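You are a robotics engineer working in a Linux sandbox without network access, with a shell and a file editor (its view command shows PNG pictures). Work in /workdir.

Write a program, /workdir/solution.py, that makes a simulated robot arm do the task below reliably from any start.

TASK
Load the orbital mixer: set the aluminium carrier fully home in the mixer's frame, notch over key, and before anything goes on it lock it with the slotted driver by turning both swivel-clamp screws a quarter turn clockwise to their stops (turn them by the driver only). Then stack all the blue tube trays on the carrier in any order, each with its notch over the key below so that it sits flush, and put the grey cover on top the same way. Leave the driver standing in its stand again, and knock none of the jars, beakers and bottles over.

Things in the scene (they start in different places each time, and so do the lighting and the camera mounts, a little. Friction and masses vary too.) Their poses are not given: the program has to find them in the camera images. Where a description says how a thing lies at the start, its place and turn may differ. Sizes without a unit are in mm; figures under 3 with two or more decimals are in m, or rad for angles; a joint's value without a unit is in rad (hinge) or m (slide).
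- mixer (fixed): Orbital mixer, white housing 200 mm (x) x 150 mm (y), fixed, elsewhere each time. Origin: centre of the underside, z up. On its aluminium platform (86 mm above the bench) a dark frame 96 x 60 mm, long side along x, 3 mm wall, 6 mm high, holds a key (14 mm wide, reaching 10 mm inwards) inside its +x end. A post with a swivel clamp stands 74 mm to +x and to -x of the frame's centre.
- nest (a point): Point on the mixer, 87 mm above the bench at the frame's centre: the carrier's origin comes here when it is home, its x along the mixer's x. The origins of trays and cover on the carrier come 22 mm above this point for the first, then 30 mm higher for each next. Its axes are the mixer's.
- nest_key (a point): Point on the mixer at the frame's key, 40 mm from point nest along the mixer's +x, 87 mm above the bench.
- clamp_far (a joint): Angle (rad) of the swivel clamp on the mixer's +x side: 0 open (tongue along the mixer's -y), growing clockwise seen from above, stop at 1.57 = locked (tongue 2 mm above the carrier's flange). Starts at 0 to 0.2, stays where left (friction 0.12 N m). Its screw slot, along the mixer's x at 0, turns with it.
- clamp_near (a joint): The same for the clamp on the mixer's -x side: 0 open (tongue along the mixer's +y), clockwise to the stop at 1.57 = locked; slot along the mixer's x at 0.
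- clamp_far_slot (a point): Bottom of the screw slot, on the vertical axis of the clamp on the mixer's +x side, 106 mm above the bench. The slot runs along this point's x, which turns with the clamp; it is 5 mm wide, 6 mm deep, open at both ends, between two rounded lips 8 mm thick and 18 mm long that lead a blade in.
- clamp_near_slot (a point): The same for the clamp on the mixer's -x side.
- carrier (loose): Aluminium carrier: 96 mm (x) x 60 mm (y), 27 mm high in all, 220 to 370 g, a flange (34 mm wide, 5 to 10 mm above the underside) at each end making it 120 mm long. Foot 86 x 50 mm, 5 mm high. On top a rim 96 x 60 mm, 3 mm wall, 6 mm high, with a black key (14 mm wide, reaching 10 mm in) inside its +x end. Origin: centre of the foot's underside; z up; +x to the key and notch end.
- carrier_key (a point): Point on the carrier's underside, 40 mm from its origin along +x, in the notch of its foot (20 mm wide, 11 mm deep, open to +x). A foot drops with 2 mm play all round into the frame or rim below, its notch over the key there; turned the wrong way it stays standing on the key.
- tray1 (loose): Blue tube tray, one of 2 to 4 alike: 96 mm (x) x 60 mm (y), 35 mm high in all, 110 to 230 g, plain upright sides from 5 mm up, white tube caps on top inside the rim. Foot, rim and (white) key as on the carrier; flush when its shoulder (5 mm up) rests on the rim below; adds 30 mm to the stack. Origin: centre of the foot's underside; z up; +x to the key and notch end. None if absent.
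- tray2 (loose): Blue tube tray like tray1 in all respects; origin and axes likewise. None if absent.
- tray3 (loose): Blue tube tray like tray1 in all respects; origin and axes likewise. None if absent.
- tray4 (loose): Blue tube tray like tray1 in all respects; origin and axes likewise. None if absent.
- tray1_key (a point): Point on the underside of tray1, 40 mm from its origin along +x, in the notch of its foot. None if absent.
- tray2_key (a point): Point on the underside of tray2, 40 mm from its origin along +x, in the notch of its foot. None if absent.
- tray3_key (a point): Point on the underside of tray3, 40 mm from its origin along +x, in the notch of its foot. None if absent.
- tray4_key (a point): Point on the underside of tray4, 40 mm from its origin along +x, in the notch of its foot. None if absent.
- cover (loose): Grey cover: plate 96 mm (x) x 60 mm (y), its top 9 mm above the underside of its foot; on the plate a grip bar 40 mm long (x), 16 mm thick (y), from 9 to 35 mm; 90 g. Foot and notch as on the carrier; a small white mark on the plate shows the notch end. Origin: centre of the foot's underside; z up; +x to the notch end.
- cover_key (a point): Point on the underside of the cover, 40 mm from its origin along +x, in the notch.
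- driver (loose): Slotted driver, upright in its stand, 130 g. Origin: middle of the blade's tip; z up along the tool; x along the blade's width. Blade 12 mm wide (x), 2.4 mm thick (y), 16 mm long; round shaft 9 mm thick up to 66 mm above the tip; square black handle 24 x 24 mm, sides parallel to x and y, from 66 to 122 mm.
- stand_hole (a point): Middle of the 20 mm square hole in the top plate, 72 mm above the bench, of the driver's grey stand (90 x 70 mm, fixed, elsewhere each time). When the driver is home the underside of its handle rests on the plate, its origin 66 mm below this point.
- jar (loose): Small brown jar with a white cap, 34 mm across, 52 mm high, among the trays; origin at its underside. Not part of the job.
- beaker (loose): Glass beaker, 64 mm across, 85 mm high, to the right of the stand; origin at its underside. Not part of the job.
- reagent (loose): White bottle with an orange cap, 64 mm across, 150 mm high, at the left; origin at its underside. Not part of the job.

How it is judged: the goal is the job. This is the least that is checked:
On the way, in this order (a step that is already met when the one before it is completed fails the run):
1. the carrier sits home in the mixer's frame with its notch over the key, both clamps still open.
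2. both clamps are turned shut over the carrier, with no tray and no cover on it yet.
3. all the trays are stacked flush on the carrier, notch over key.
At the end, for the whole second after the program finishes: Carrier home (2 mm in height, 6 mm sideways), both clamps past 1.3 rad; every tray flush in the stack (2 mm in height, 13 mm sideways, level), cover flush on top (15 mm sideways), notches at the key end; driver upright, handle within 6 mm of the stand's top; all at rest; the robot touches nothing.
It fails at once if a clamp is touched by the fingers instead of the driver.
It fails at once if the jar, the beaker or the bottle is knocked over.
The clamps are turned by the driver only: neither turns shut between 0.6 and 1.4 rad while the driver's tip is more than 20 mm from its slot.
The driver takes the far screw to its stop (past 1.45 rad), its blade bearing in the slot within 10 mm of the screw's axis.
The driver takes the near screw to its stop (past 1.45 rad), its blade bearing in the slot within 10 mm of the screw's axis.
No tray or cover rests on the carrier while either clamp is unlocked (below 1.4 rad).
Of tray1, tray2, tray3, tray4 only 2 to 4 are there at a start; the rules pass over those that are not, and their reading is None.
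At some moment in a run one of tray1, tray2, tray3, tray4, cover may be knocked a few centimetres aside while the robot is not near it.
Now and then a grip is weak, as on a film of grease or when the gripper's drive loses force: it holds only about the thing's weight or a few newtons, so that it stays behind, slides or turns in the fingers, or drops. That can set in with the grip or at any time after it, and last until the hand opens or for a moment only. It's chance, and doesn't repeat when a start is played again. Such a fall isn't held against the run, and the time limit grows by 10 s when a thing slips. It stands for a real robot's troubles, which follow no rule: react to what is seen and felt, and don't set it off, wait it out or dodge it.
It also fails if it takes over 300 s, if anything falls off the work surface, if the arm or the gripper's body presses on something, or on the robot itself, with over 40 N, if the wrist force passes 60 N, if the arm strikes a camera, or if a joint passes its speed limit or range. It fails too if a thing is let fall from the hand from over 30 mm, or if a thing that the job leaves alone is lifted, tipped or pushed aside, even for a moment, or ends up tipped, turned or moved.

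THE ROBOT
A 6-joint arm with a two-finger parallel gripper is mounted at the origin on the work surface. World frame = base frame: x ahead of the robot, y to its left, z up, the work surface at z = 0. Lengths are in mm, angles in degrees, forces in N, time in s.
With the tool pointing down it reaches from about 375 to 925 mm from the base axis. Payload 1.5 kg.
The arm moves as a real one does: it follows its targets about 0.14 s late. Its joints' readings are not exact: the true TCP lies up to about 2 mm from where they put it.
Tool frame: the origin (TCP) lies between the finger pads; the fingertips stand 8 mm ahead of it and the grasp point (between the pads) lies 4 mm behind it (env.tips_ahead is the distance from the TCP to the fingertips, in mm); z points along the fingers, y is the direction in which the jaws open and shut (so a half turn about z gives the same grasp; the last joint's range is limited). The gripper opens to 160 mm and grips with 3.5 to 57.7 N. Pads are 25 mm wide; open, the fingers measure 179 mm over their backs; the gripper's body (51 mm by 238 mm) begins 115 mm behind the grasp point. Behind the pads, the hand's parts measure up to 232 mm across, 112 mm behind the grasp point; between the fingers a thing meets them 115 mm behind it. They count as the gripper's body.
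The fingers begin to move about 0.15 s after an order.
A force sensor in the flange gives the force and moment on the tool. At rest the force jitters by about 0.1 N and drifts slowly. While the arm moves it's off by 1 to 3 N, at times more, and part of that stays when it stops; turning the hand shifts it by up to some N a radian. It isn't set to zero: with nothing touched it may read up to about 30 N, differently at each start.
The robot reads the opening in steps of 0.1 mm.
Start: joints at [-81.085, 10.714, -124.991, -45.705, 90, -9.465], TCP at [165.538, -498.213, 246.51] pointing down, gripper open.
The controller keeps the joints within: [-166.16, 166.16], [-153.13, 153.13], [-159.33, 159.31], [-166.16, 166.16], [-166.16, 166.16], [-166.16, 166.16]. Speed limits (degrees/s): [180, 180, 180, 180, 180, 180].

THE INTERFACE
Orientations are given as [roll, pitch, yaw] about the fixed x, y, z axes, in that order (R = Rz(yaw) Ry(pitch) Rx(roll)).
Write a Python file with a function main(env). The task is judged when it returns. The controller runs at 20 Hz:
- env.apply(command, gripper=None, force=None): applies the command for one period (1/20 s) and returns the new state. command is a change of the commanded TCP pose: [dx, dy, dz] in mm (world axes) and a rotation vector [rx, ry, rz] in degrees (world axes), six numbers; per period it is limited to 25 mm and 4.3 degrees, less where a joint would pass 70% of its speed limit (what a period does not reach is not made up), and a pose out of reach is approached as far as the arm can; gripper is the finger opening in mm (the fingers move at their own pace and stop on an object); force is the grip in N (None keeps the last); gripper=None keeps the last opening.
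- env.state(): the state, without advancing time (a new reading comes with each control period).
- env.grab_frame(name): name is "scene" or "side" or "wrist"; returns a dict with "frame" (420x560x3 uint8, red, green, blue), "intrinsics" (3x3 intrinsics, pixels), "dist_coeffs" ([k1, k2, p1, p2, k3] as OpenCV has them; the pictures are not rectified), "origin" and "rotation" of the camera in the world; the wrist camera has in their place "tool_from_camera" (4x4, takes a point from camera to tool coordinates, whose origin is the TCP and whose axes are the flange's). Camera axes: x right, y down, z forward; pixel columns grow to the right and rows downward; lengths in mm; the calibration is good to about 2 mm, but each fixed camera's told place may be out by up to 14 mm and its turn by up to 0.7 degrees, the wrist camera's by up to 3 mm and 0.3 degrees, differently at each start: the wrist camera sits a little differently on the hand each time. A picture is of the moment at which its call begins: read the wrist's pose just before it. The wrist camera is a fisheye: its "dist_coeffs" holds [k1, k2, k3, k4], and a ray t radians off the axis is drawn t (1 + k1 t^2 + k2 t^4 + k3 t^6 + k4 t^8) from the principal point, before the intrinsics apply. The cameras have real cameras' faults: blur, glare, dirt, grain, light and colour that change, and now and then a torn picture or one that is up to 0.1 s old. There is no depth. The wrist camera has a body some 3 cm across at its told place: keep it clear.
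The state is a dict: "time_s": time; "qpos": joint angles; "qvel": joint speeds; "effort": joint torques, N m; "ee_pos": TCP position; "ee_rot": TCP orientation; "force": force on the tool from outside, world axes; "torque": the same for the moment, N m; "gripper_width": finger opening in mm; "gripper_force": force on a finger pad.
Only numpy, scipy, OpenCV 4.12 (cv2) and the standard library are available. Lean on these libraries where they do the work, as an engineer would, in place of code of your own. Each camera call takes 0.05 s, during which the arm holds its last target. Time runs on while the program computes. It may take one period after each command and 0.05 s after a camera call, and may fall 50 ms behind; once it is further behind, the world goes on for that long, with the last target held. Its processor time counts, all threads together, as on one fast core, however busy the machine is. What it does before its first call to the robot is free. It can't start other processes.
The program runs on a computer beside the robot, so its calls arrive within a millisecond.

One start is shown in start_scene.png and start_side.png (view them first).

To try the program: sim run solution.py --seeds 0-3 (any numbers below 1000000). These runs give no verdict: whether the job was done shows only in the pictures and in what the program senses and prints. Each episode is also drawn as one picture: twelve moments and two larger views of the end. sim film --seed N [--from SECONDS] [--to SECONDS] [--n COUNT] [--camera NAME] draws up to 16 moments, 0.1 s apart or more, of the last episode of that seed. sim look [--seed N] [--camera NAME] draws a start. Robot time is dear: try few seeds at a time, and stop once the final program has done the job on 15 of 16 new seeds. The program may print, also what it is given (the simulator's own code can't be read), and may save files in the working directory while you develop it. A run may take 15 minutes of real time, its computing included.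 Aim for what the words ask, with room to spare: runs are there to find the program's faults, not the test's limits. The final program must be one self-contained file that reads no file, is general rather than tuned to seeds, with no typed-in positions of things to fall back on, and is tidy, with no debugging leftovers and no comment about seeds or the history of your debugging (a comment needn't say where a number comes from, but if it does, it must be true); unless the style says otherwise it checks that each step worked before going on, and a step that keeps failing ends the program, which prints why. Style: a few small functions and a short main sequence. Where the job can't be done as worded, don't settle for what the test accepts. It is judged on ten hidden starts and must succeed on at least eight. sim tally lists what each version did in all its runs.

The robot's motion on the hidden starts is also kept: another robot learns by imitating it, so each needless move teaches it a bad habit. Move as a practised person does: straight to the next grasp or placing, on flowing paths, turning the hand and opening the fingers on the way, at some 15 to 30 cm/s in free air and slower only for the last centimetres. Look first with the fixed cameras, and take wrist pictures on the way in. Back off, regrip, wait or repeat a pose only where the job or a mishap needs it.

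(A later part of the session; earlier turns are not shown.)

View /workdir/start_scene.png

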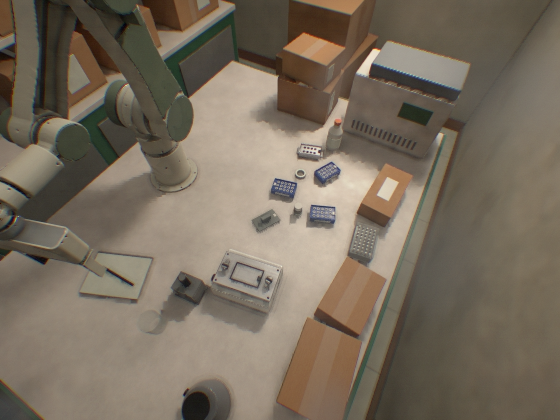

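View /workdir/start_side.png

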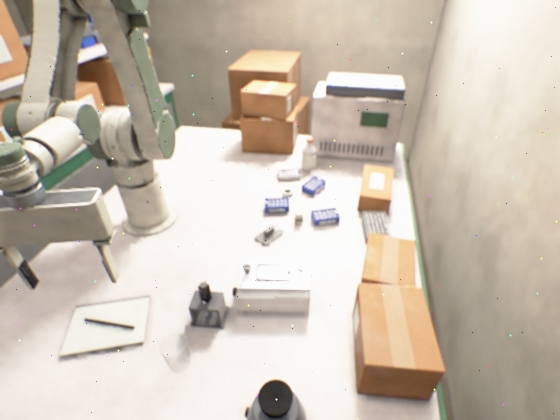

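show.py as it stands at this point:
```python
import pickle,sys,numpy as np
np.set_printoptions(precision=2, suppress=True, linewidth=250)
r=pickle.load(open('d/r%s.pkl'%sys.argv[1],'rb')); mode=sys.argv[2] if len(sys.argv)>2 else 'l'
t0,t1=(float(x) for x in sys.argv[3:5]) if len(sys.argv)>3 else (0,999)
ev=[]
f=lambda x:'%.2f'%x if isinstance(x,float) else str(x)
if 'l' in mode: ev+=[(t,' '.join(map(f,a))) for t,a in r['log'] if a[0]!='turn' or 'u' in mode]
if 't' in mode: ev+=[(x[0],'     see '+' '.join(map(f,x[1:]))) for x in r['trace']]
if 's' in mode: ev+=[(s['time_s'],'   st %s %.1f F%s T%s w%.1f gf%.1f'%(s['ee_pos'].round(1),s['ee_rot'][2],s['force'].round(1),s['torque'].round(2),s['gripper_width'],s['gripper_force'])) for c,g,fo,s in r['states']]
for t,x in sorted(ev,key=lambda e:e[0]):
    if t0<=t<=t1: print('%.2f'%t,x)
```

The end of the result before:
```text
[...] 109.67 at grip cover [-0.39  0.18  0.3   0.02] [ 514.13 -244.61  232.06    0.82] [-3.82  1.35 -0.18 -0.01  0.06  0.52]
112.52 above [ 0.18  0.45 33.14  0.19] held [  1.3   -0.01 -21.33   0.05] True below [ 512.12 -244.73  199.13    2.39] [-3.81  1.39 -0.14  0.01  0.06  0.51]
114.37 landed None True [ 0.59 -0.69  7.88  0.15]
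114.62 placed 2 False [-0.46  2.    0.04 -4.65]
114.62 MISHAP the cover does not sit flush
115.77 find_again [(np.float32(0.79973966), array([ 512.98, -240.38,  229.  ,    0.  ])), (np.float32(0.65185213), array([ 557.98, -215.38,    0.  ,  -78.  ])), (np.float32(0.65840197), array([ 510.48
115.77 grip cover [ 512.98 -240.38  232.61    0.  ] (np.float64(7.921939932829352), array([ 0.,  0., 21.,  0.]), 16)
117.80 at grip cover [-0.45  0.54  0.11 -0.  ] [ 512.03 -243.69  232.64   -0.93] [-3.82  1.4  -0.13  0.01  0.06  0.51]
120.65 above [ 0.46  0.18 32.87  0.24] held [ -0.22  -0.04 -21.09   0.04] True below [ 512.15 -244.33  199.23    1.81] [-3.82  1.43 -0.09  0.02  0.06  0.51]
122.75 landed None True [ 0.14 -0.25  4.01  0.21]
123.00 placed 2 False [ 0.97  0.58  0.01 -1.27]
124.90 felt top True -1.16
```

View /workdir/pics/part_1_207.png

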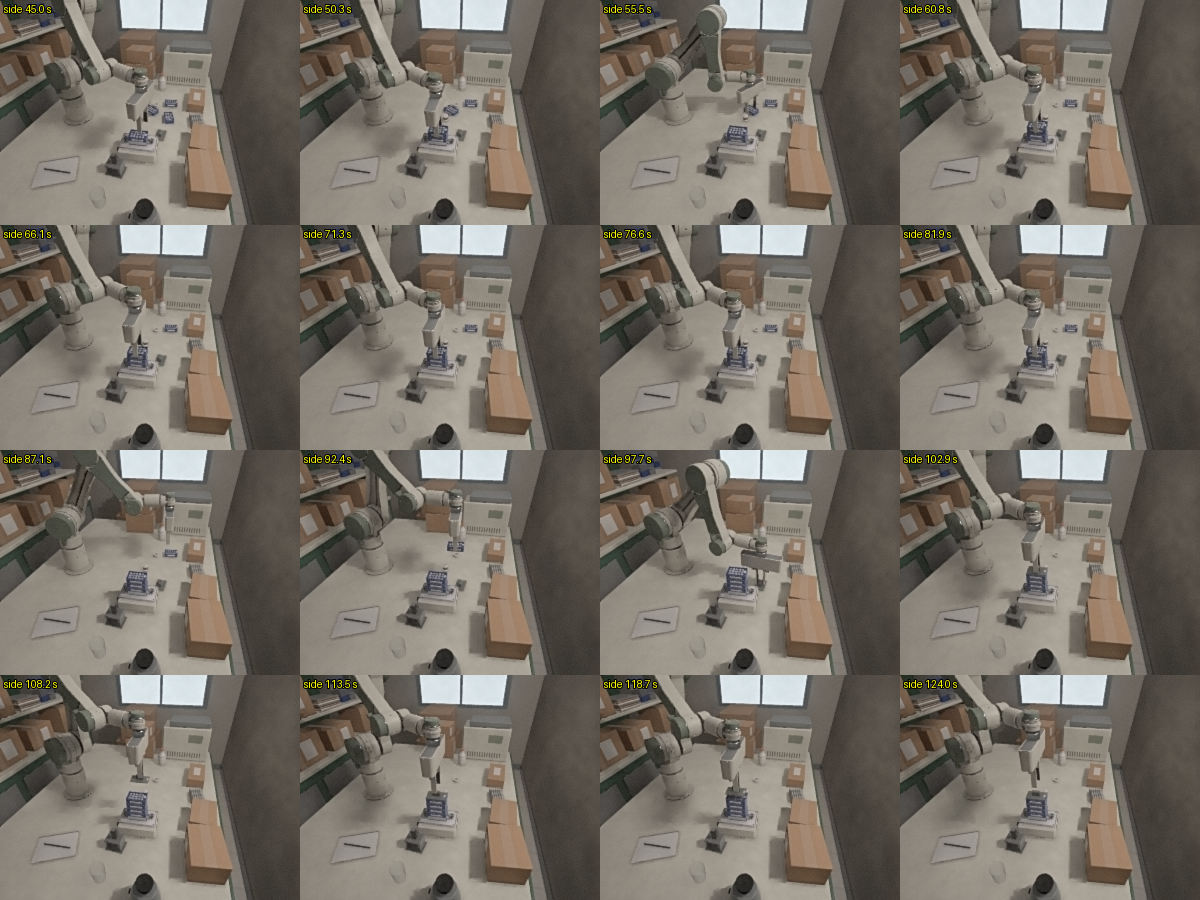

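```bash
cd /workdir && python3 show.py 207 lt 43 72 | cut -c1-170 | head -260
```

```bash
cd /workdir && python3 show.py 207 lt 102 124 | cut -c1-170 | head -220; cat wr.py
```

```text
43.18      see tray True 0.8350154 0.75 [  1.5    0.06 -19.3   -0.7 ] True
43.18      see carrier False 0.91691315 0.82 [ 511.78 -240.46   84.79    2.76] True
43.38      see tray True 0.83600754 0.74 [  1.82   0.07 -18.91  -0.66] True
43.38      see carrier False 0.9343526 0.82 [ 512.06 -240.28   84.22    2.91] True
43.58      see tray True 0.8344227 0.72 [  1.45   0.09 -19.07  -0.56] True
43.58      see carrier False 0.92454773 0.88 [ 511.6  -239.73   86.58    2.41] True
43.78      see tray True 0.8287697 0.71 [  1.53   0.09 -18.63  -0.59] True
43.78      see carrier False 0.90842694 0.88 [ 511.95 -239.8    85.17    2.39] True
43.98      see tray True 0.7611496 0.67 [  1.33   0.15 -19.03  -0.46] True
43.98      see carrier False 0.88861644 0.86 [ 511.76 -239.71   85.45    2.01] True
44.18      see tray True 0.77455467 0.68 [  1.34   0.17 -18.79  -0.33] True
44.18      see carrier False 0.8740364 0.84 [ 511.75 -239.57   85.46    1.72] True
44.38      see tray True 0.80499494 0.66 [  1.47   0.07 -18.53  -0.45] True
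44.38      see carrier False 0.8390752 0.87 [ 511.78 -239.32   85.16    2.9 ] True
44.58      see tray True 0.79670835 0.67 [  1.22   0.01 -19.23  -0.36] True
44.58      see carrier False 0.77722275 0.82 [ 511.39 -239.21   86.47    2.25] True
44.78      see tray True 0.79380393 0.66 [  1.31   0.02 -19.17  -0.56] True
44.98      see tray True 0.79399323 0.70 [  1.39   0.01 -19.24  -0.55] True
45.18      see tray True 0.8182953 0.71 [  1.65  -0.05 -18.49  -0.59] True
45.48 above [-1.21  0.98 16.06 -0.18] held [  1.16   0.04 -19.61  -0.47] False below [ 511.6  -239.41   86.75    2.48] [-3.81  1.68  0.03  0.04  0.07  0.51]
46.28 landed None True [ 0.31 -0.11 -0.29  0.01]
46.43      see tray False 0.77049077 0.69 [ 512.77 -240.15  109.13    2.28] True
46.58 placed 2 True [ 1.11 -0.88  0.01 -0.11]
46.58 grip tray [643.1   82.09   0.   -78.  ] (np.float64(162.98230669353885), array([ 0.,  0., 18.,  0.]), 60)
46.58      see tray False 0.81300735 0.68 [ 512.77 -240.32  109.06    2.45] True
46.76      see cover False 0.89180064 0.73 [607.45 -89.24  11.78  82.83] True
46.96      see cover False 0.9218417 0.74 [608.1  -87.24   8.16  83.37] True
47.16      see cover False 0.89691985 0.80 [608.16 -86.53   6.7   83.16] True
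47.36      see cover False 0.89048016 0.73 [607.87 -86.8    7.91  82.41] True
47.56      see cover False 0.9121281 0.82 [609.24 -84.09   3.07  83.37] True
47.76      see cover False 0.9093928 0.82 [609.47 -83.59   2.39  83.69] True
47.96      see cover False 0.9152678 0.80 [614.16 -77.23   1.61  80.97] True
48.16      see tray False 0.8368064 0.64 [641.92  79.1    6.21 -75.04] True
48.16      see cover False 0.9230827 0.84 [609.55 -83.32   1.1   83.92] True
48.36      see cover False 0.9318602 0.80 [609.58 -83.21   1.88  84.59] True
48.56      see tray False 0.69412786 0.57 [649.23  89.43  -1.21 -77.71] True
48.56      see cover False 0.9344486 0.82 [609.24 -83.32  -2.8   84.06] True
48.76      see tray False 0.88772416 0.72 [641.83  81.98   3.19 -74.96] True
48.76      see cover False 0.9401219 0.88 [609.17 -83.36  -2.47  84.55] True
48.96      see tray False 0.9051113 0.64 [642.27  82.48   0.86 -75.67] True
49.16      see tray False 0.9101382 0.74 [641.78  82.83   0.74 -75.69] True
49.76 at grip tray [-0.53 -0.11  0.5  -0.  ] [641.91  82.8    0.04 -75.54] [-3.79  1.69  0.07  0.04  0.06  0.51]
50.26      see tray True 0.7791903 0.71 [ -0.8   -0.03 -19.24   0.02] True
50.46      see tray True 0.7878052 0.73 [ -0.7   -0.02 -18.89   0.02] True
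51.11      see tray True 0.79730207 0.71 [ -0.1   -0.07 -18.06   0.16] True
51.11      see tray False 0.7309535 0.62 [ 515.16 -239.13  111.68    1.48] True
51.31      see tray True 0.7892096 0.68 [ -0.05  -0.03 -17.98   0.13] True
51.31      see tray False 0.8625361 0.65 [ 514.52 -238.51  111.38    2.04] True
51.51      see tray True 0.78121984 0.65 [  0.1   -0.02 -18.11   0.22] True
51.51      see tray False 0.768813 0.57 [ 514.32 -238.71  111.89    2.23] True
51.71      see tray True 0.7878754 0.64 [ -0.12  -0.04 -18.63   0.18] True
51.71      see tray False 0.7344382 0.63 [ 514.55 -238.49  113.72    2.7 ] True
51.91      see tray True 0.79879934 0.67 [ -0.31  -0.02 -19.11   0.26] True
51.91      see tray False 0.7193782 0.64 [ 513.58 -239.54  111.5     2.15] True
52.11      see tray True 0.7870253 0.66 [ -0.14  -0.07 -18.78   0.28] True
52.51 above [ 0.52  0.35 18.29 -0.21] held [ -0.22  -0.04 -18.53   0.15] False below [ 513.11 -240.    109.14    2.15] [-3.93  1.91  0.12  0.09  0.09  0.54]
53.26 landed None True [ 0.17 -0.01  0.16  0.03]
53.36      see tray False 0.76391536 0.65 [ 513.94 -240.53  138.43    2.21] True
53.56 placed 2 True [ 0.85 -0.59 -0.1   0.01]
53.56 grip tray [504.87 147.23   0.   150.  ] (np.float64(297.32656873223857), array([ 0.,  0., 18.,  0.]), 60)
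53.56      see tray False 0.83667934 0.72 [ 513.68 -240.64  138.06    2.1 ] True
55.50      see tray False 0.83398944 0.65 [503.75 146.2    3.18 150.33] True
55.70      see tray False 0.84466946 0.69 [503.76 145.92   4.58 150.38] True
55.90      see tray False 0.85181355 0.66 [503.63 145.69   5.34 150.07] True
56.10      see tray False 0.8605989 0.69 [503.41 145.92   4.74 150.33] True
56.30      see tray False 0.84914887 0.67 [503.41 146.34   1.31 150.27] True
56.50      see tray False 0.8462784 0.67 [503.14 146.11   2.82 149.74] True
56.70      see tray False 0.82889664 0.68 [504.01 151.7   -2.31 151.66] True
56.90      see tray False 0.77061844 0.54 [505.31 146.75  -6.68 152.63] True
57.10      see tray False 0.8329889 0.69 [503.37 146.24   1.78 150.05] True
57.30      see tray False 0.8528785 0.74 [503.27 146.43   2.71 150.37] True
57.50      see tray False 0.8499819 0.73 [503.33 146.41   2.3  150.11] True
57.70      see tray False 0.8581295 0.68 [503.97 146.02   0.06 149.79] True
58.30 at grip tray [-1.08 -0.08 -0.05  0.02] [503.78 146.11   0.09 150.08] [-3.91  1.91  0.11  0.1   0.08  0.54]
58.80      see tray True 0.7328731 0.67 [ -0.65  -0.13 -18.01  -0.11] True
59.00      see tray True 0.7342857 0.68 [ -0.82  -0.16 -18.42  -0.15] True
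59.35      see tray True 0.8200538 0.70 [ -0.87  -0.09 -21.07  -0.55] True
59.55      see tray True 0.8533909 0.70 [ -0.52  -0.07 -20.21  -0.52] True
59.75      see tray True 0.87057567 0.70 [ -0.18  -0.13 -19.74  -0.59] True
59.95      see tray True 0.84784114 0.73 [ -0.49  -0.18 -20.48  -0.54] True
60.15      see tray True 0.8538194 0.66 [ -0.17  -0.15 -19.98  -0.27] True
60.35      see tray True 0.85096866 0.74 [ -0.39  -0.14 -20.71  -0.51] True
60.55      see tray True 0.8370746 0.70 [ -0.35   0.02 -20.91  -0.33] True
60.75      see tray True 0.8271493 0.72 [  0.13   0.03 -20.    -0.55] True
60.95      see tray True 0.82785225 0.70 [ -0.02  -0.07 -19.86  -0.56] True
61.15      see tray True 0.8373388 0.71 [ -0.11   0.01 -20.18  -0.72] True
61.35      see tray True 0.846131 0.70 [ -0.02  -0.1  -19.93  -0.5 ] True
61.55      see tray True 0.83031905 0.67 [ -0.13  -0.19 -19.84  -0.47] True
61.75      see tray True 0.8354914 0.68 [ -0.17  -0.1  -20.06  -0.68] True
61.95      see tray True 0.8121653 0.67 [ -0.13  -0.18 -20.24  -0.53] True
62.15      see tray True 0.83736753 0.70 [ -0.     0.04 -20.09  -0.53] True
62.25 above [ 0.38  0.92 27.44 -0.25] held [  0.29  -0.06 -18.62  -0.54] True below [ 513.97 -240.57  138.9     2.16] [-3.82  1.83 -0.17  0.08  0.07  0.54]
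63.50 landed None True [ 1.21 -0.05  6.72 -0.41]
63.55      see tray False 0.8047606 0.69 [ 514.97 -241.    173.45    1.74] True
63.75 placed 2 False [-0.12 -0.49  0.04 -0.44]
63.75      see tray False 0.8393008 0.67 [ 513.36 -243.55  171.79    1.34] True
65.65 felt top True 1.32
65.65 MISHAP the tray does not sit flush
66.65 find_again [(np.float32(0.83664834), array([ 514.15, -243.83,  169.  ,    0.  ])), (np.float32(0.56267846), array([ 504.15, -246.33,  139.  ,    0.  ])), (np.float3
66.65 grip tray [ 514.15 -243.83  172.      0.  ] (np.float64(81.90904494126589), array([ 0.,  0., 18.,  0.]), 60)
67.41      see tray False 0.82764226 0.68 [ 513.07 -245.01  170.4     1.91] True
67.61      see tray False 0.854689 0.63 [ 513.41 -245.03  170.57    0.71] True
67.81      see tray False 0.8541713 0.67 [ 512.47 -245.18  168.7     1.86] True
68.01      see tray False 0.8621056 0.61 [ 512.91 -245.13  169.88    1.39] True
68.61 at grip tray [-0.32  0.18  0.41  0.01] [ 513.38 -245.07  171.91    1.54] [-3.81  1.83 -0.19  0.08  0.07  0.54]
69.11      see tray True 0.73493755 0.64 [ -1.41  -1.41 -19.33  -0.71] True
69.31      see tray True 0.7348224 0.62 [ -1.47  -1.4  -19.56  -0.71] True
69.51      see tray True 0.7287787 0.60 [ -1.55  -1.39 -19.78  -0.76] True
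69.71      see tray True 0.7383479 0.61 [ -1.52  -1.35 -19.57  -0.66] True
69.91      see tray True 0.73304904 0.63 [ -1.36  -1.3  -19.3   -0.61] True
70.11      see tray True 0.7333989 0.61 [ -0.64  -1.13 -17.26  -0.49] True
70.11      see tray False 0.6137583 0.52 [ 509.76 -244.19  141.22    2.75] True
70.31      see tray True 0.7384136 0.65 [ -0.85  -1.08 -18.55  -0.59] True
70.31      see tray False 0.64744925 0.59 [ 509.79 -244.19  140.97    2.63] True
70.51      see tray True 0.74077535 0.64 [ -0.82  -1.08 -18.6   -0.64] True
70.51      see tray False 0.64715976 0.58 [ 509.91 -243.54  141.35    2.75] True
70.61      see tray False 0.6406019 0.58 [ 509.62 -243.84  140.86    2.45] True
70.61      see tray False 0.64267504 0.59 [ 509.59 -243.95  140.52    2.29] True
70.61      see tray False 0.6438974 0.58 [ 509.54 -244.03  140.37    2.27] True
70.61      see tray False 0.6407595 0.60 [ 509.68 -243.87  140.67    2.46] True
70.61      see tray False 0.6413921 0.57 [ 509.65 -243.88  140.81    2.5 ] True
70.96      see tray True 0.74949896 0.63 [ -0.77  -1.1  -18.65  -0.55] True
70.96      see tray False 0.63913155 0.59 [ 509.55 -244.01  140.34    2.49] True
71.16      see tray True 0.74575186 0.64 [ -1.01  -1.2  -18.85  -0.77] True
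71.16      see tray False 0.65418553 0.58 [ 509.71 -247.01  140.36    2.8 ] True
71.36      see tray True 0.7453453 0.64 [ -0.98  -1.08 -18.98  -0.72] True
71.36      see tray False 0.7012334 0.64 [ 510.12 -243.33  143.16    2.23] True
71.56      see tray True 0.7395338 0.62 [ -1.39  -1.16 -19.51  -0.78] True
71.76      see tray True 0.7390689 0.62 [ -1.4   -1.18 -19.57  -0.68] True
71.86 above [ 0.45  0.5  26.98  0.01] held [ -0.84  -0.94 -18.48  -0.68] True below [ 509.47 -244.32  139.23    2.46] [-3.92  1.51 -0.17  0.06  0.11  0.49]
```

```text
102.17      see cover True 0.8990078 0.85 [  0.91   0.51 -18.17  -1.39] True
102.17      see tray False 0.10459813 0.16 [ 511.76 -259.47  198.83   -0.6 ] False
102.37      see cover True 0.91342175 0.89 [  0.99   0.15 -15.04  -0.38] True
102.57      see cover True 0.9231329 0.92 [  0.98  -0.18 -15.67  -0.07] True
102.77      see cover True 0.9232112 0.92 [  0.85  -0.19 -15.62  -0.25] True
102.97      see cover True 0.9372146 0.92 [  1.17  -0.11 -14.84  -0.35] True
103.17      see cover True 0.9371786 0.92 [  1.54   0.05 -13.37  -0.44] True
103.37      see cover True 0.88435996 0.89 [  1.69   0.11 -13.22  -0.45] True
103.57      see cover True 0.8121383 0.82 [ 2.29 -0.62 -9.36  0.51] True
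103.77      see cover True 0.743446 0.69 [  2.04  -0.87 -11.82   1.  ] True
103.97      see cover True 0.7277511 0.69 [  2.09  -0.8  -13.07   0.86] True
104.37 above [ 0.02  1.48 22.72  0.37] held [ -0.04  -0.08 -21.82  -0.29] False below [ 512.55 -245.42  199.02    2.86] [-3.81  1.35 -0.21 -0.01  0.06  0.52]
105.82 landed None True [ 0.86 -0.71 -0.4  -0.  ]
105.97      see cover False 0.7396087 0.62 [ 516.68 -241.41  242.86   -3.97] True
106.12 placed 3 True [ 1.9   3.33  0.03 -6.11]
106.12 MISHAP the cover does not sit flush
106.12      see cover False 0.7349914 0.77 [ 515.58 -244.78  237.16    1.21] True
106.12      see cover False 0.7455476 0.74 [ 516.06 -242.58  240.95   -1.77] True
107.32 find_again [(np.float32(0.71129173), array([ 512.31, -240.5 ,  229.  ,    0.  ])), (np.float32(0.62318707), array([ 554.81, -215.5 ,    0.  ,  -72.  ])), (np.float
107.32 grip cover [ 512.31 -240.5   232.      0.  ] (np.float64(13.224171391510481), array([ 0.,  0., 21.,  0.]), 16)
108.07      see cover False 0.7035488 0.49 [ 513.25 -240.53  208.33   -6.36] True
108.27      see cover False 0.7158024 0.66 [ 515.33 -244.92  238.47    1.55] True
108.47      see cover False 0.6953113 0.64 [ 514.87 -244.19  236.35    0.02] True
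108.67      see cover False 0.73587143 0.62 [ 514.86 -245.07  237.85    1.34] True
108.87      see cover False 0.7182017 0.67 [ 516.25 -244.01  248.15   -0.2 ] True
109.07      see cover False 0.7429732 0.64 [ 515.38 -243.55  237.8    -0.51] True
109.67 at grip cover [-0.39  0.18  0.3   0.02] [ 514.13 -244.61  232.06    0.82] [-3.82  1.35 -0.18 -0.01  0.06  0.52]
110.17      see cover True 0.77977014 0.71 [  1.74   3.05 -13.17  -4.63] True
110.37      see cover True 0.823105 0.71 [  1.5    2.43 -17.71  -3.53] True
110.57      see cover True 0.8244444 0.70 [  1.67   2.47 -17.7   -3.79] True
110.77      see cover True 0.898648 0.88 [  1.13   0.03 -23.63  -0.03] True
110.97      see cover True 0.70341283 0.66 [  0.91   0.02 -23.93   0.06] True
111.17      see cover True 0.6972445 0.73 [  1.46  -0.68 -13.17   0.76] True
111.17      see tray False 0.85137606 0.69 [ 512.67 -244.11  201.73    3.04] True
111.27      see tray False 0.8138697 0.65 [ 512.22 -241.02  201.36    2.76] True
111.27      see tray False 0.8414 0.63 [ 512.67 -243.65  201.64    2.6 ] True
111.27      see tray False 0.83799917 0.60 [ 512.22 -244.31  200.38    2.4 ] True
111.27      see tray False 0.84286165 0.60 [ 512.4  -244.13  201.09    2.4 ] True
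111.27      see tray False 0.84845877 0.57 [ 512.41 -244.24  200.88    2.18] True
111.62      see cover True 0.78536594 0.73 [ 2.33 -1.72 -6.29  2.06] True
111.62      see tray False 0.8425877 0.62 [ 512.6  -243.89  201.7     2.25] True
111.82      see cover True 0.7350608 0.77 [  1.69  -0.27 -12.08   0.23] True
111.82      see tray False 0.8438456 0.63 [ 512.55 -244.13  201.28    2.29] True
112.02      see cover True 0.76468426 0.71 [  1.79  -1.51 -13.27   2.02] True
112.02      see tray False 0.72145325 0.64 [ 512.29 -244.85  199.56    2.  ] True
112.22      see cover True 0.6835367 0.68 [  2.04  -0.27 -21.     0.4 ] True
112.42      see cover True 0.8407441 0.82 [ -0.1    2.46 -26.36  -3.65] True
112.52 above [ 0.18  0.45 33.14  0.19] held [  1.3   -0.01 -21.33   0.05] True below [ 512.12 -244.73  199.13    2.39] [-3.81  1.39 -0.14  0.01  0.06  0.51]
114.37 landed None True [ 0.59 -0.69  7.88  0.15]
114.42      see cover False 0.86968654 0.70 [ 512.54 -242.61  234.2    -2.37] True
114.62 placed 2 False [-0.46  2.    0.04 -4.65]
114.62 MISHAP the cover does not sit flush
114.62      see cover False 0.83401614 0.80 [ 512.46 -243.9   235.79   -0.15] True
115.77 find_again [(np.float32(0.79973966), array([ 512.98, -240.38,  229.  ,    0.  ])), (np.float32(0.65185213), array([ 557.98, -215.38,    0.  ,  -78.  ])), (np.float
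115.77 grip cover [ 512.98 -240.38  232.61    0.  ] (np.float64(7.921939932829352), array([ 0.,  0., 21.,  0.]), 16)
116.50      see cover False 0.77475405 0.64 [ 512.27 -243.75  233.64   -0.57] True
116.70      see cover False 0.7710462 0.59 [ 511.74 -242.55  225.9    -3.32] True
116.90      see cover False 0.7207936 0.71 [ 513.56 -244.82  243.41    0.87] True
117.10      see cover False 0.8008206 0.70 [ 513.98 -243.92  245.89   -0.84] True
117.80 at grip cover [-0.45  0.54  0.11 -0.  ] [ 512.03 -243.69  232.64   -0.93] [-3.82  1.4  -0.13  0.01  0.06  0.51]
118.20      see cover True 0.8943603 0.73 [  0.81   1.95 -17.4   -2.64] True
118.40      see cover True 0.8921726 0.78 [  1.18   1.99 -16.12  -2.72] True
118.60      see cover True 0.8941972 0.84 [ -1.1    1.6  -31.44  -2.18] True
118.80      see cover True 0.87040526 0.85 [ -1.3    1.37 -32.6   -1.72] True
119.00      see cover True 0.7775274 0.66 [  1.32  -2.71 -16.96   3.35] True
119.20      see cover True 0.66593707 0.71 [  0.32  -0.34 -18.58   0.54] True
119.20      see tray False 0.72294116 0.63 [ 512.71 -243.63  202.17    1.17] True
119.40      see cover True 0.69778204 0.75 [  0.02   0.34 -17.9   -0.46] True
119.40      see tray False 0.8101796 0.62 [ 512.43 -243.74  200.82    1.75] True
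119.40      see tray False 0.81935596 0.63 [ 512.62 -243.45  201.39    1.85] True
119.40      see tray False 0.82162476 0.65 [ 512.63 -243.35  201.13    1.28] True
119.40      see tray False 0.81159216 0.62 [ 512.45 -243.67  200.62    1.42] True
119.40      see tray False 0.8185427 0.62 [ 512.48 -243.54  200.9     1.31] True
119.40      see tray False 0.8138621 0.63 [ 512.39 -243.74  200.47    1.47] True
119.85      see cover True 0.7771786 0.77 [ 2.15 -2.15 -3.7   2.65] True
119.85      see tray False 0.8166246 0.61 [ 512.4  -243.79  200.32    1.39] True
120.05      see cover True 0.6404371 0.68 [ 1.77 -2.19 -6.92  3.08] True
120.05      see tray False 0.8182022 0.69 [ 512.77 -243.55  201.18    1.08] True
120.25      see cover True 0.7902514 0.68 [  0.6   -1.46 -18.92   1.71] True
120.25      see tray False 0.73264015 0.66 [ 512.78 -243.71  201.78    0.27] True
120.45      see cover True 0.85322887 0.78 [ -0.8   -0.75 -33.54   0.62] True
120.65 above [ 0.46  0.18 32.87  0.24] held [ -0.22  -0.04 -21.09   0.04] True below [ 512.15 -244.33  199.23    1.81] [-3.82  1.43 -0.09  0.02  0.06  0.51]
120.65      see cover True 0.84429944 0.83 [ -1.83   2.56 -32.31  -3.75] True
122.75 landed None True [ 0.14 -0.25  4.01  0.21]
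122.80      see cover False 0.8282316 0.66 [ 513.96 -241.41  239.1    -2.97] True
123.00 placed 2 False [ 0.97  0.58  0.01 -1.27]
123.00      see cover False 0.8068161 0.83 [ 513.47 -244.17  231.13    1.39] True
123.00      see cover False 0.81771606 0.81 [ 513.28 -243.66  229.78    0.4 ] True
import pickle,sys,numpy as np,cv2
r=pickle.load(open('d/r%s.pkl'%sys.argv[1],'rb')); t0,t1=map(float,sys.argv[2:4]); n=int(sys.argv[4]) if len(sys.argv)>4 else 16
z=float(sys.argv[5]) if len(sys.argv)>5 else 3
sh=[(s,f) for nm,s,f in r['shots'] if nm=='wrist' and t0<=s['time_s']<=t1]
sh=[sh[int(i)] for i in np.linspace(0,len(sh)-1,min(n,len(sh)))]; ims=[]; w,h=int(240/z),int(190/z)
for s,f in sh:
    c=f['crop'][max(0,128-h):max(0,128-h)+2*h,150-w:150+w,::-1]
    im=cv2.resize(c,(480,380),interpolation=cv2.INTER_CUBIC); im=np.clip(im*(235/np.percentile(im,98)),0,255).astype(np.uint8); cv2.putText(im,'%.2f z%.0f w%.0f'%(s['time_s'],s['ee_pos'][2],s['gripper_width']),(5,20),0,.6,(0,0,255),2); ims.append(im)
while len(ims)%4: ims.append(0*ims[0])
cv2.imwrite('v.png',np.vstack([np.hstack(ims[i:i+4]) for i in range(0,len(ims),4)]))
```

```bash
cd /workdir && python3 show.py 207 s 53.0 55.6 | cut -c1-140; python3 show.py 207 s 62.2 64 | cut -c1-140; python3 wr.py 207 53 72 16 2.5
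```

View /workdir/v.png

```text
53.01    st [ 513.5 -239.8  161.3] 2.0 F[-0.7 -1.2 -3.8] T[-0.04  0.01  0.03] w60.0 gf21.9
53.06    st [ 513.4 -239.9  160.5] 2.0 F[-1.1 -1.2 -3.5] T[-0.05  0.02  0.03] w60.0 gf21.9
53.11    st [ 513.5 -239.9  159.8] 2.0 F[-1.1 -1.5 -3.6] T[-0.04  0.02  0.04] w60.0 gf21.9
53.16    st [ 513.4 -239.9  159.1] 2.0 F[-1.  -1.8 -3.7] T[-0.05  0.03  0.04] w60.0 gf21.9
53.21    st [ 513.4 -240.   158.3] 2.0 F[-0.5 -1.8 -3.9] T[-0.05  0.01  0.04] w60.0 gf21.9
53.26    st [ 513.5 -240.   157.7] 2.0 F[-3.9 -0.2  2.3] T[0.45 0.66 0.05] w60.0 gf21.9
53.31    st [ 514.1 -240.3  157.7] 2.0 F[-2.5 -0.8  2.3] T[0.31 0.45 0.07] w60.0 gf21.9
53.36    st [ 514.4 -240.4  157.7] 2.0 F[-2.2 -0.6  2.4] T[0.37 0.39 0.07] w60.0 gf21.9
53.46    st [ 513.7 -240.2  157.5] 2.0 F[-0.9 -1.4 -0.7] T[-0.06  0.02  0.03] w64.4 gf0.0
53.51    st [ 513.3 -239.9  157.3] 2.0 F[-1.1 -1.3 -1.8] T[-0.03  0.03  0.04] w71.4 gf0.0
53.56    st [ 513.4 -239.9  157.5] 2.0 F[-0.8 -1.4 -1.4] T[-0.04  0.01  0.03] w74.4 gf0.0
53.75    st [ 513.3 -239.9  157.7] 2.0 F[-0.9 -1.6 -1.6] T[-0.06  0.01  0.03] w76.0 gf0.0
53.80    st [ 513.3 -239.9  157.7] 2.0 F[-0.8 -1.7 -1.6] T[-0.05 -0.    0.04] w76.0 gf0.0
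53.85    st [ 513.1 -239.7  157.7] 2.0 F[-0.9 -2.  -1.7] T[-0.05 -0.01  0.03] w76.0 gf0.0
53.90    st [ 512.6 -239.5  158. ] 2.0 F[-1.  -1.7 -2.4] T[-0.06  0.01  0.04] w76.0 gf0.0
53.95    st [ 512.  -239.1  159.2] 2.0 F[-0.7 -1.4 -3.3] T[-0.04  0.01  0.03] w76.0 gf0.0
54.00    st [ 511.8 -238.9  162.1] 2.0 F[-0.  -1.1 -3.4] T[-0.05  0.01  0.04] w76.0 gf0.0
54.05    st [ 512.  -239.1  167. ] 2.0 F[-0.  -1.1 -3.6] T[-0.06  0.01  0.03] w76.0 gf0.0
54.10    st [ 512.6 -239.4  173.5] 2.0 F[-1.  -0.7 -2. ] T[-0.06  0.01  0.04] w76.0 gf0.0
54.15    st [ 513.2 -239.8  180.4] 2.1 F[-0.6 -1.3 -1.9] T[-0.05 -0.01  0.03] w76.0 gf0.0
54.20    st [ 513.6 -240.   187. ] 2.2 F[-2.1 -1.3 -1.6] T[-0.07 -0.01  0.03] w76.0 gf0.0
54.25    st [ 513.8 -239.9  192.6] 2.7 F[-1.8 -1.8 -1.7] T[-0.12  0.02  0.01] w76.0 gf0.0
54.30    st [ 514.  -238.1  196.5] 3.5 F[-2.3 -2.6 -1.2] T[-0.12  0.01  0.03] w76.0 gf0.0
54.35    st [ 514.1 -234.9  198.6] 4.8 F[-0.3 -2.8 -0.9] T[-0.1  -0.    0.02] w76.0 gf0.0
54.40    st [ 514.1 -230.4  199.5] 6.5 F[-1.1 -2.4 -1.8] T[-0.13 -0.01  0.03] w76.0 gf0.0
54.45    st [ 513.5 -224.4  199.3] 8.7 F[-0.5 -2.4 -1.7] T[-0.11  0.01  0.03] w76.0 gf0.0
54.50    st [ 512.7 -217.1  198.7] 11.3 F[-0.5 -0.9 -2. ] T[-0.08  0.02  0.02] w76.0 gf0.0
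54.55    st [ 512.3 -209.4  198.4] 14.1 F[-1.5 -1.7 -1.2] T[-0.06  0.02  0.03] w76.0 gf0.0
54.60    st [ 512.2 -201.4  198.4] 17.1 F[-1.  -1.  -1.2] T[-0.05  0.02  0.03] w76.0 gf0.0
54.65    st [ 512.1 -193.4  198.5] 20.1 F[-2.  -1.6 -1.4] T[-0.05  0.01  0.04] w76.0 gf0.0
54.70    st [ 512.  -185.3  198.5] 23.2 F[-2.  -2.6 -1.2] T[-0.04  0.02  0.04] w76.0 gf0.0
54.75    st [ 511.8 -177.1  198.6] 26.2 F[-0.6 -2.6 -1.6] T[-0.04  0.02  0.03] w76.0 gf0.0
54.80    st [ 511.7 -169.   198.6] 29.3 F[ 0.7  0.6 -2.3] T[-0.04  0.02  0.03] w76.0 gf0.0
54.85    st [ 511.5 -160.9  198.6] 32.4 F[-1.3 -1.9 -4. ] T[-0.05  0.01  0.04] w76.0 gf0.0
54.90    st [ 511.4 -152.8  198.7] 35.5 F[-0.1 -1.6 -2.8] T[-0.03  0.02  0.03] w76.0 gf0.0
55.00    st [ 511.2 -135.7  198.7] 41.7 F[-1.5  0.6 -3.2] T[ 0.18 -0.    0.04] w76.0 gf0.0
55.05    st [ 510.8 -129.9  198.7] 44.2 F[-3.7 -2.5 -2.1] T[-0.12  0.04  0.02] w76.0 gf0.0
55.10    st [ 510.8 -123.1  198.8] 47.1 F[-1.7 -4.  -3.3] T[-0.15  0.02  0.02] w76.0 gf0.0
55.20    st [ 510.6 -105.8  198.8] 53.2 F[-2.4 -0.1 -2.3] T[0.14 0.02 0.02] w76.0 gf0.0
55.25    st [510.2 -99.9 198.7] 55.7 F[-2.4 -2.2 -1.6] T[-0.12  0.06  0.02] w76.0 gf0.0
55.30    st [510.3 -92.9 198.8] 58.6 F[-2.8 -1.3 -2. ] T[-0.12  0.02  0.  ] w76.0 gf0.0
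55.40    st [510.  -75.7 198.9] 64.7 F[-1.  -0.4 -1.6] T[0.15 0.02 0.02] w76.0 gf0.0
55.45    st [509.6 -69.9 198.8] 67.2 F[-2.7 -4.2 -1.7] T[-0.13  0.07  0.01] w76.0 gf0.0
55.50    st [509.7 -62.8 198.9] 70.1 F[-3.  -3.  -2.8] T[-0.11  0.03 -0.  ] w76.0 gf0.0
55.60    st [509.4 -45.7 198.9] 76.2 F[-2.1 -0.8 -1.5] T[0.16 0.03 0.01] w76.0 gf0.0
62.25    st [ 514.1 -239.6  215.1] 2.5 F[ 0.5 -2.2 -3.2] T[-0.1  -0.09  0.03] w59.8 gf57.0
62.30    st [ 513.1 -239.1  211. ] 2.4 F[-1.6 -1.5 -5.4] T[-0.03  0.07  0.03] w59.8 gf57.0
62.35    st [ 513.  -238.8  208.7] 2.4 F[-1.3 -1.1 -4.6] T[-0.    0.02  0.03] w59.8 gf57.0
62.40    st [ 513.4 -239.2  208. ] 2.3 F[-1.3 -0.9 -4. ] T[-0.04  0.02  0.02] w59.8 gf57.0
62.45    st [ 514.1 -239.7  208.1] 2.3 F[-1.1 -1.5 -3.5] T[-0.05 -0.    0.02] w59.8 gf57.0
62.50    st [ 514.8 -240.   208.2] 2.3 F[-1.  -1.3 -3.7] T[-0.04 -0.01  0.02] w59.8 gf57.0
62.55    st [ 515.  -240.3  207.8] 2.3 F[-1.2 -1.6 -3.3] T[-0.04 -0.01  0.04] w59.8 gf57.0
62.60    st [ 514.9 -240.3  207.1] 2.3 F[-1.  -1.3 -3.7] T[-0.05  0.01  0.03] w59.8 gf57.0
62.65    st [ 514.7 -240.3  206.2] 2.3 F[-1.1 -1.1 -3.6] T[-0.04  0.    0.03] w59.8 gf57.0
62.70    st [ 514.7 -240.3  205.4] 2.3 F[-1.1 -1.4 -3.5] T[-0.04  0.    0.03] w59.8 gf57.0
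62.75    st [ 514.6 -240.3  204.6] 2.3 F[-1.1 -1.3 -3.9] T[-0.04  0.02  0.03] w59.8 gf57.0
62.80    st [ 514.7 -240.4  203.9] 2.3 F[-1.2 -1.6 -4.4] T[-0.05  0.01  0.02] w59.8 gf57.0
62.85    st [ 514.7 -240.4  203.2] 2.3 F[-0.8 -1.5 -3.8] T[-0.05  0.    0.03] w59.8 gf57.0
62.90    st [ 514.7 -240.5  202.5] 2.3 F[-1.2 -1.5 -3.6] T[-0.04  0.01  0.02] w59.8 gf57.0
62.95    st [ 514.7 -240.5  201.8] 2.3 F[-1.2 -1.8 -3.8] T[-0.05  0.01  0.02] w59.8 gf57.0
63.00    st [ 514.7 -240.5  201.1] 2.3 F[-1.2 -1.7 -3.6] T[-0.03  0.01  0.03] w59.8 gf57.0
63.05    st [ 514.7 -240.5  200.3] 2.3 F[-1.3 -1.4 -3.5] T[-0.04  0.01  0.03] w59.8 gf57.0
63.10    st [ 514.7 -240.5  199.6] 2.3 F[-1.  -1.8 -3.5] T[-0.05  0.01  0.04] w59.8 gf57.0
63.15    st [ 514.7 -240.5  198.9] 2.3 F[-1.2 -1.3 -3.4] T[-0.04  0.01  0.03] w59.8 gf57.0
63.20    st [ 514.7 -240.5  198.2] 2.3 F[-1.4 -1.4 -3.3] T[-0.04  0.02  0.03] w59.8 gf57.0
63.25    st [ 514.7 -240.5  197.5] 2.3 F[-1.3 -1.  -3.2] T[-0.03  0.02  0.03] w59.8 gf57.0
63.30    st [ 514.7 -240.5  196.8] 2.3 F[-1.3 -1.3 -3.4] T[-0.03  0.01  0.03] w59.8 gf57.0
63.35    st [ 514.7 -240.5  196.1] 2.3 F[-1.  -1.2 -3.4] T[-0.04  0.01  0.02] w59.8 gf57.0
63.40    st [ 514.7 -240.5  195.4] 2.3 F[-0.8 -1.3 -3.3] T[-0.05  0.01  0.03] w59.8 gf57.0
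63.45    st [ 514.7 -240.5  194.7] 2.3 F[-0.8 -1.5 -3.3] T[-0.05  0.02  0.03] w59.8 gf57.0
63.50    st [ 514.9 -240.6  194.3] 2.3 F[-2.8 -0.5  1.6] T[0.38 0.62 0.05] w59.8 gf57.0
63.55    st [ 515.4 -240.9  194.4] 2.3 F[-2.1 -1.   2.1] T[0.32 0.56 0.04] w59.8 gf57.0
63.65    st [ 515.5 -241.   194.4] 2.3 F[-1.3 -1.3  1.5] T[0.13 0.32 0.04] w59.8 gf57.0
63.70    st [ 515.  -240.7  194.1] 2.3 F[-0.4 -1.8 -1.1] T[-0.07  0.01  0.04] w64.2 gf0.0
63.75    st [ 514.5 -240.4  193.7] 2.3 F[-1.4 -1.9 -2.2] T[-0.03  0.03  0.04] w71.2 gf0.0
63.85    st [ 514.6 -240.5  194.1] 2.3 F[-1.2 -1.7 -1.7] T[-0.06  0.01  0.03] w75.4 gf0.0
63.90    st [ 514.5 -240.3  194.1] 2.3 F[-1.1 -1.6 -2. ] T[-0.05 -0.    0.04] w75.8 gf0.0
63.95    st [ 514.3 -240.2  194.1] 2.3 F[-1.  -1.7 -2.2] T[-0.05  0.01  0.03] w75.9 gf0.0
64.00    st [ 514.1 -240.1  194.3] 2.3 F[-0.8 -1.7 -2.3] T[-0.06  0.01  0.03] w76.0 gf0.0
```

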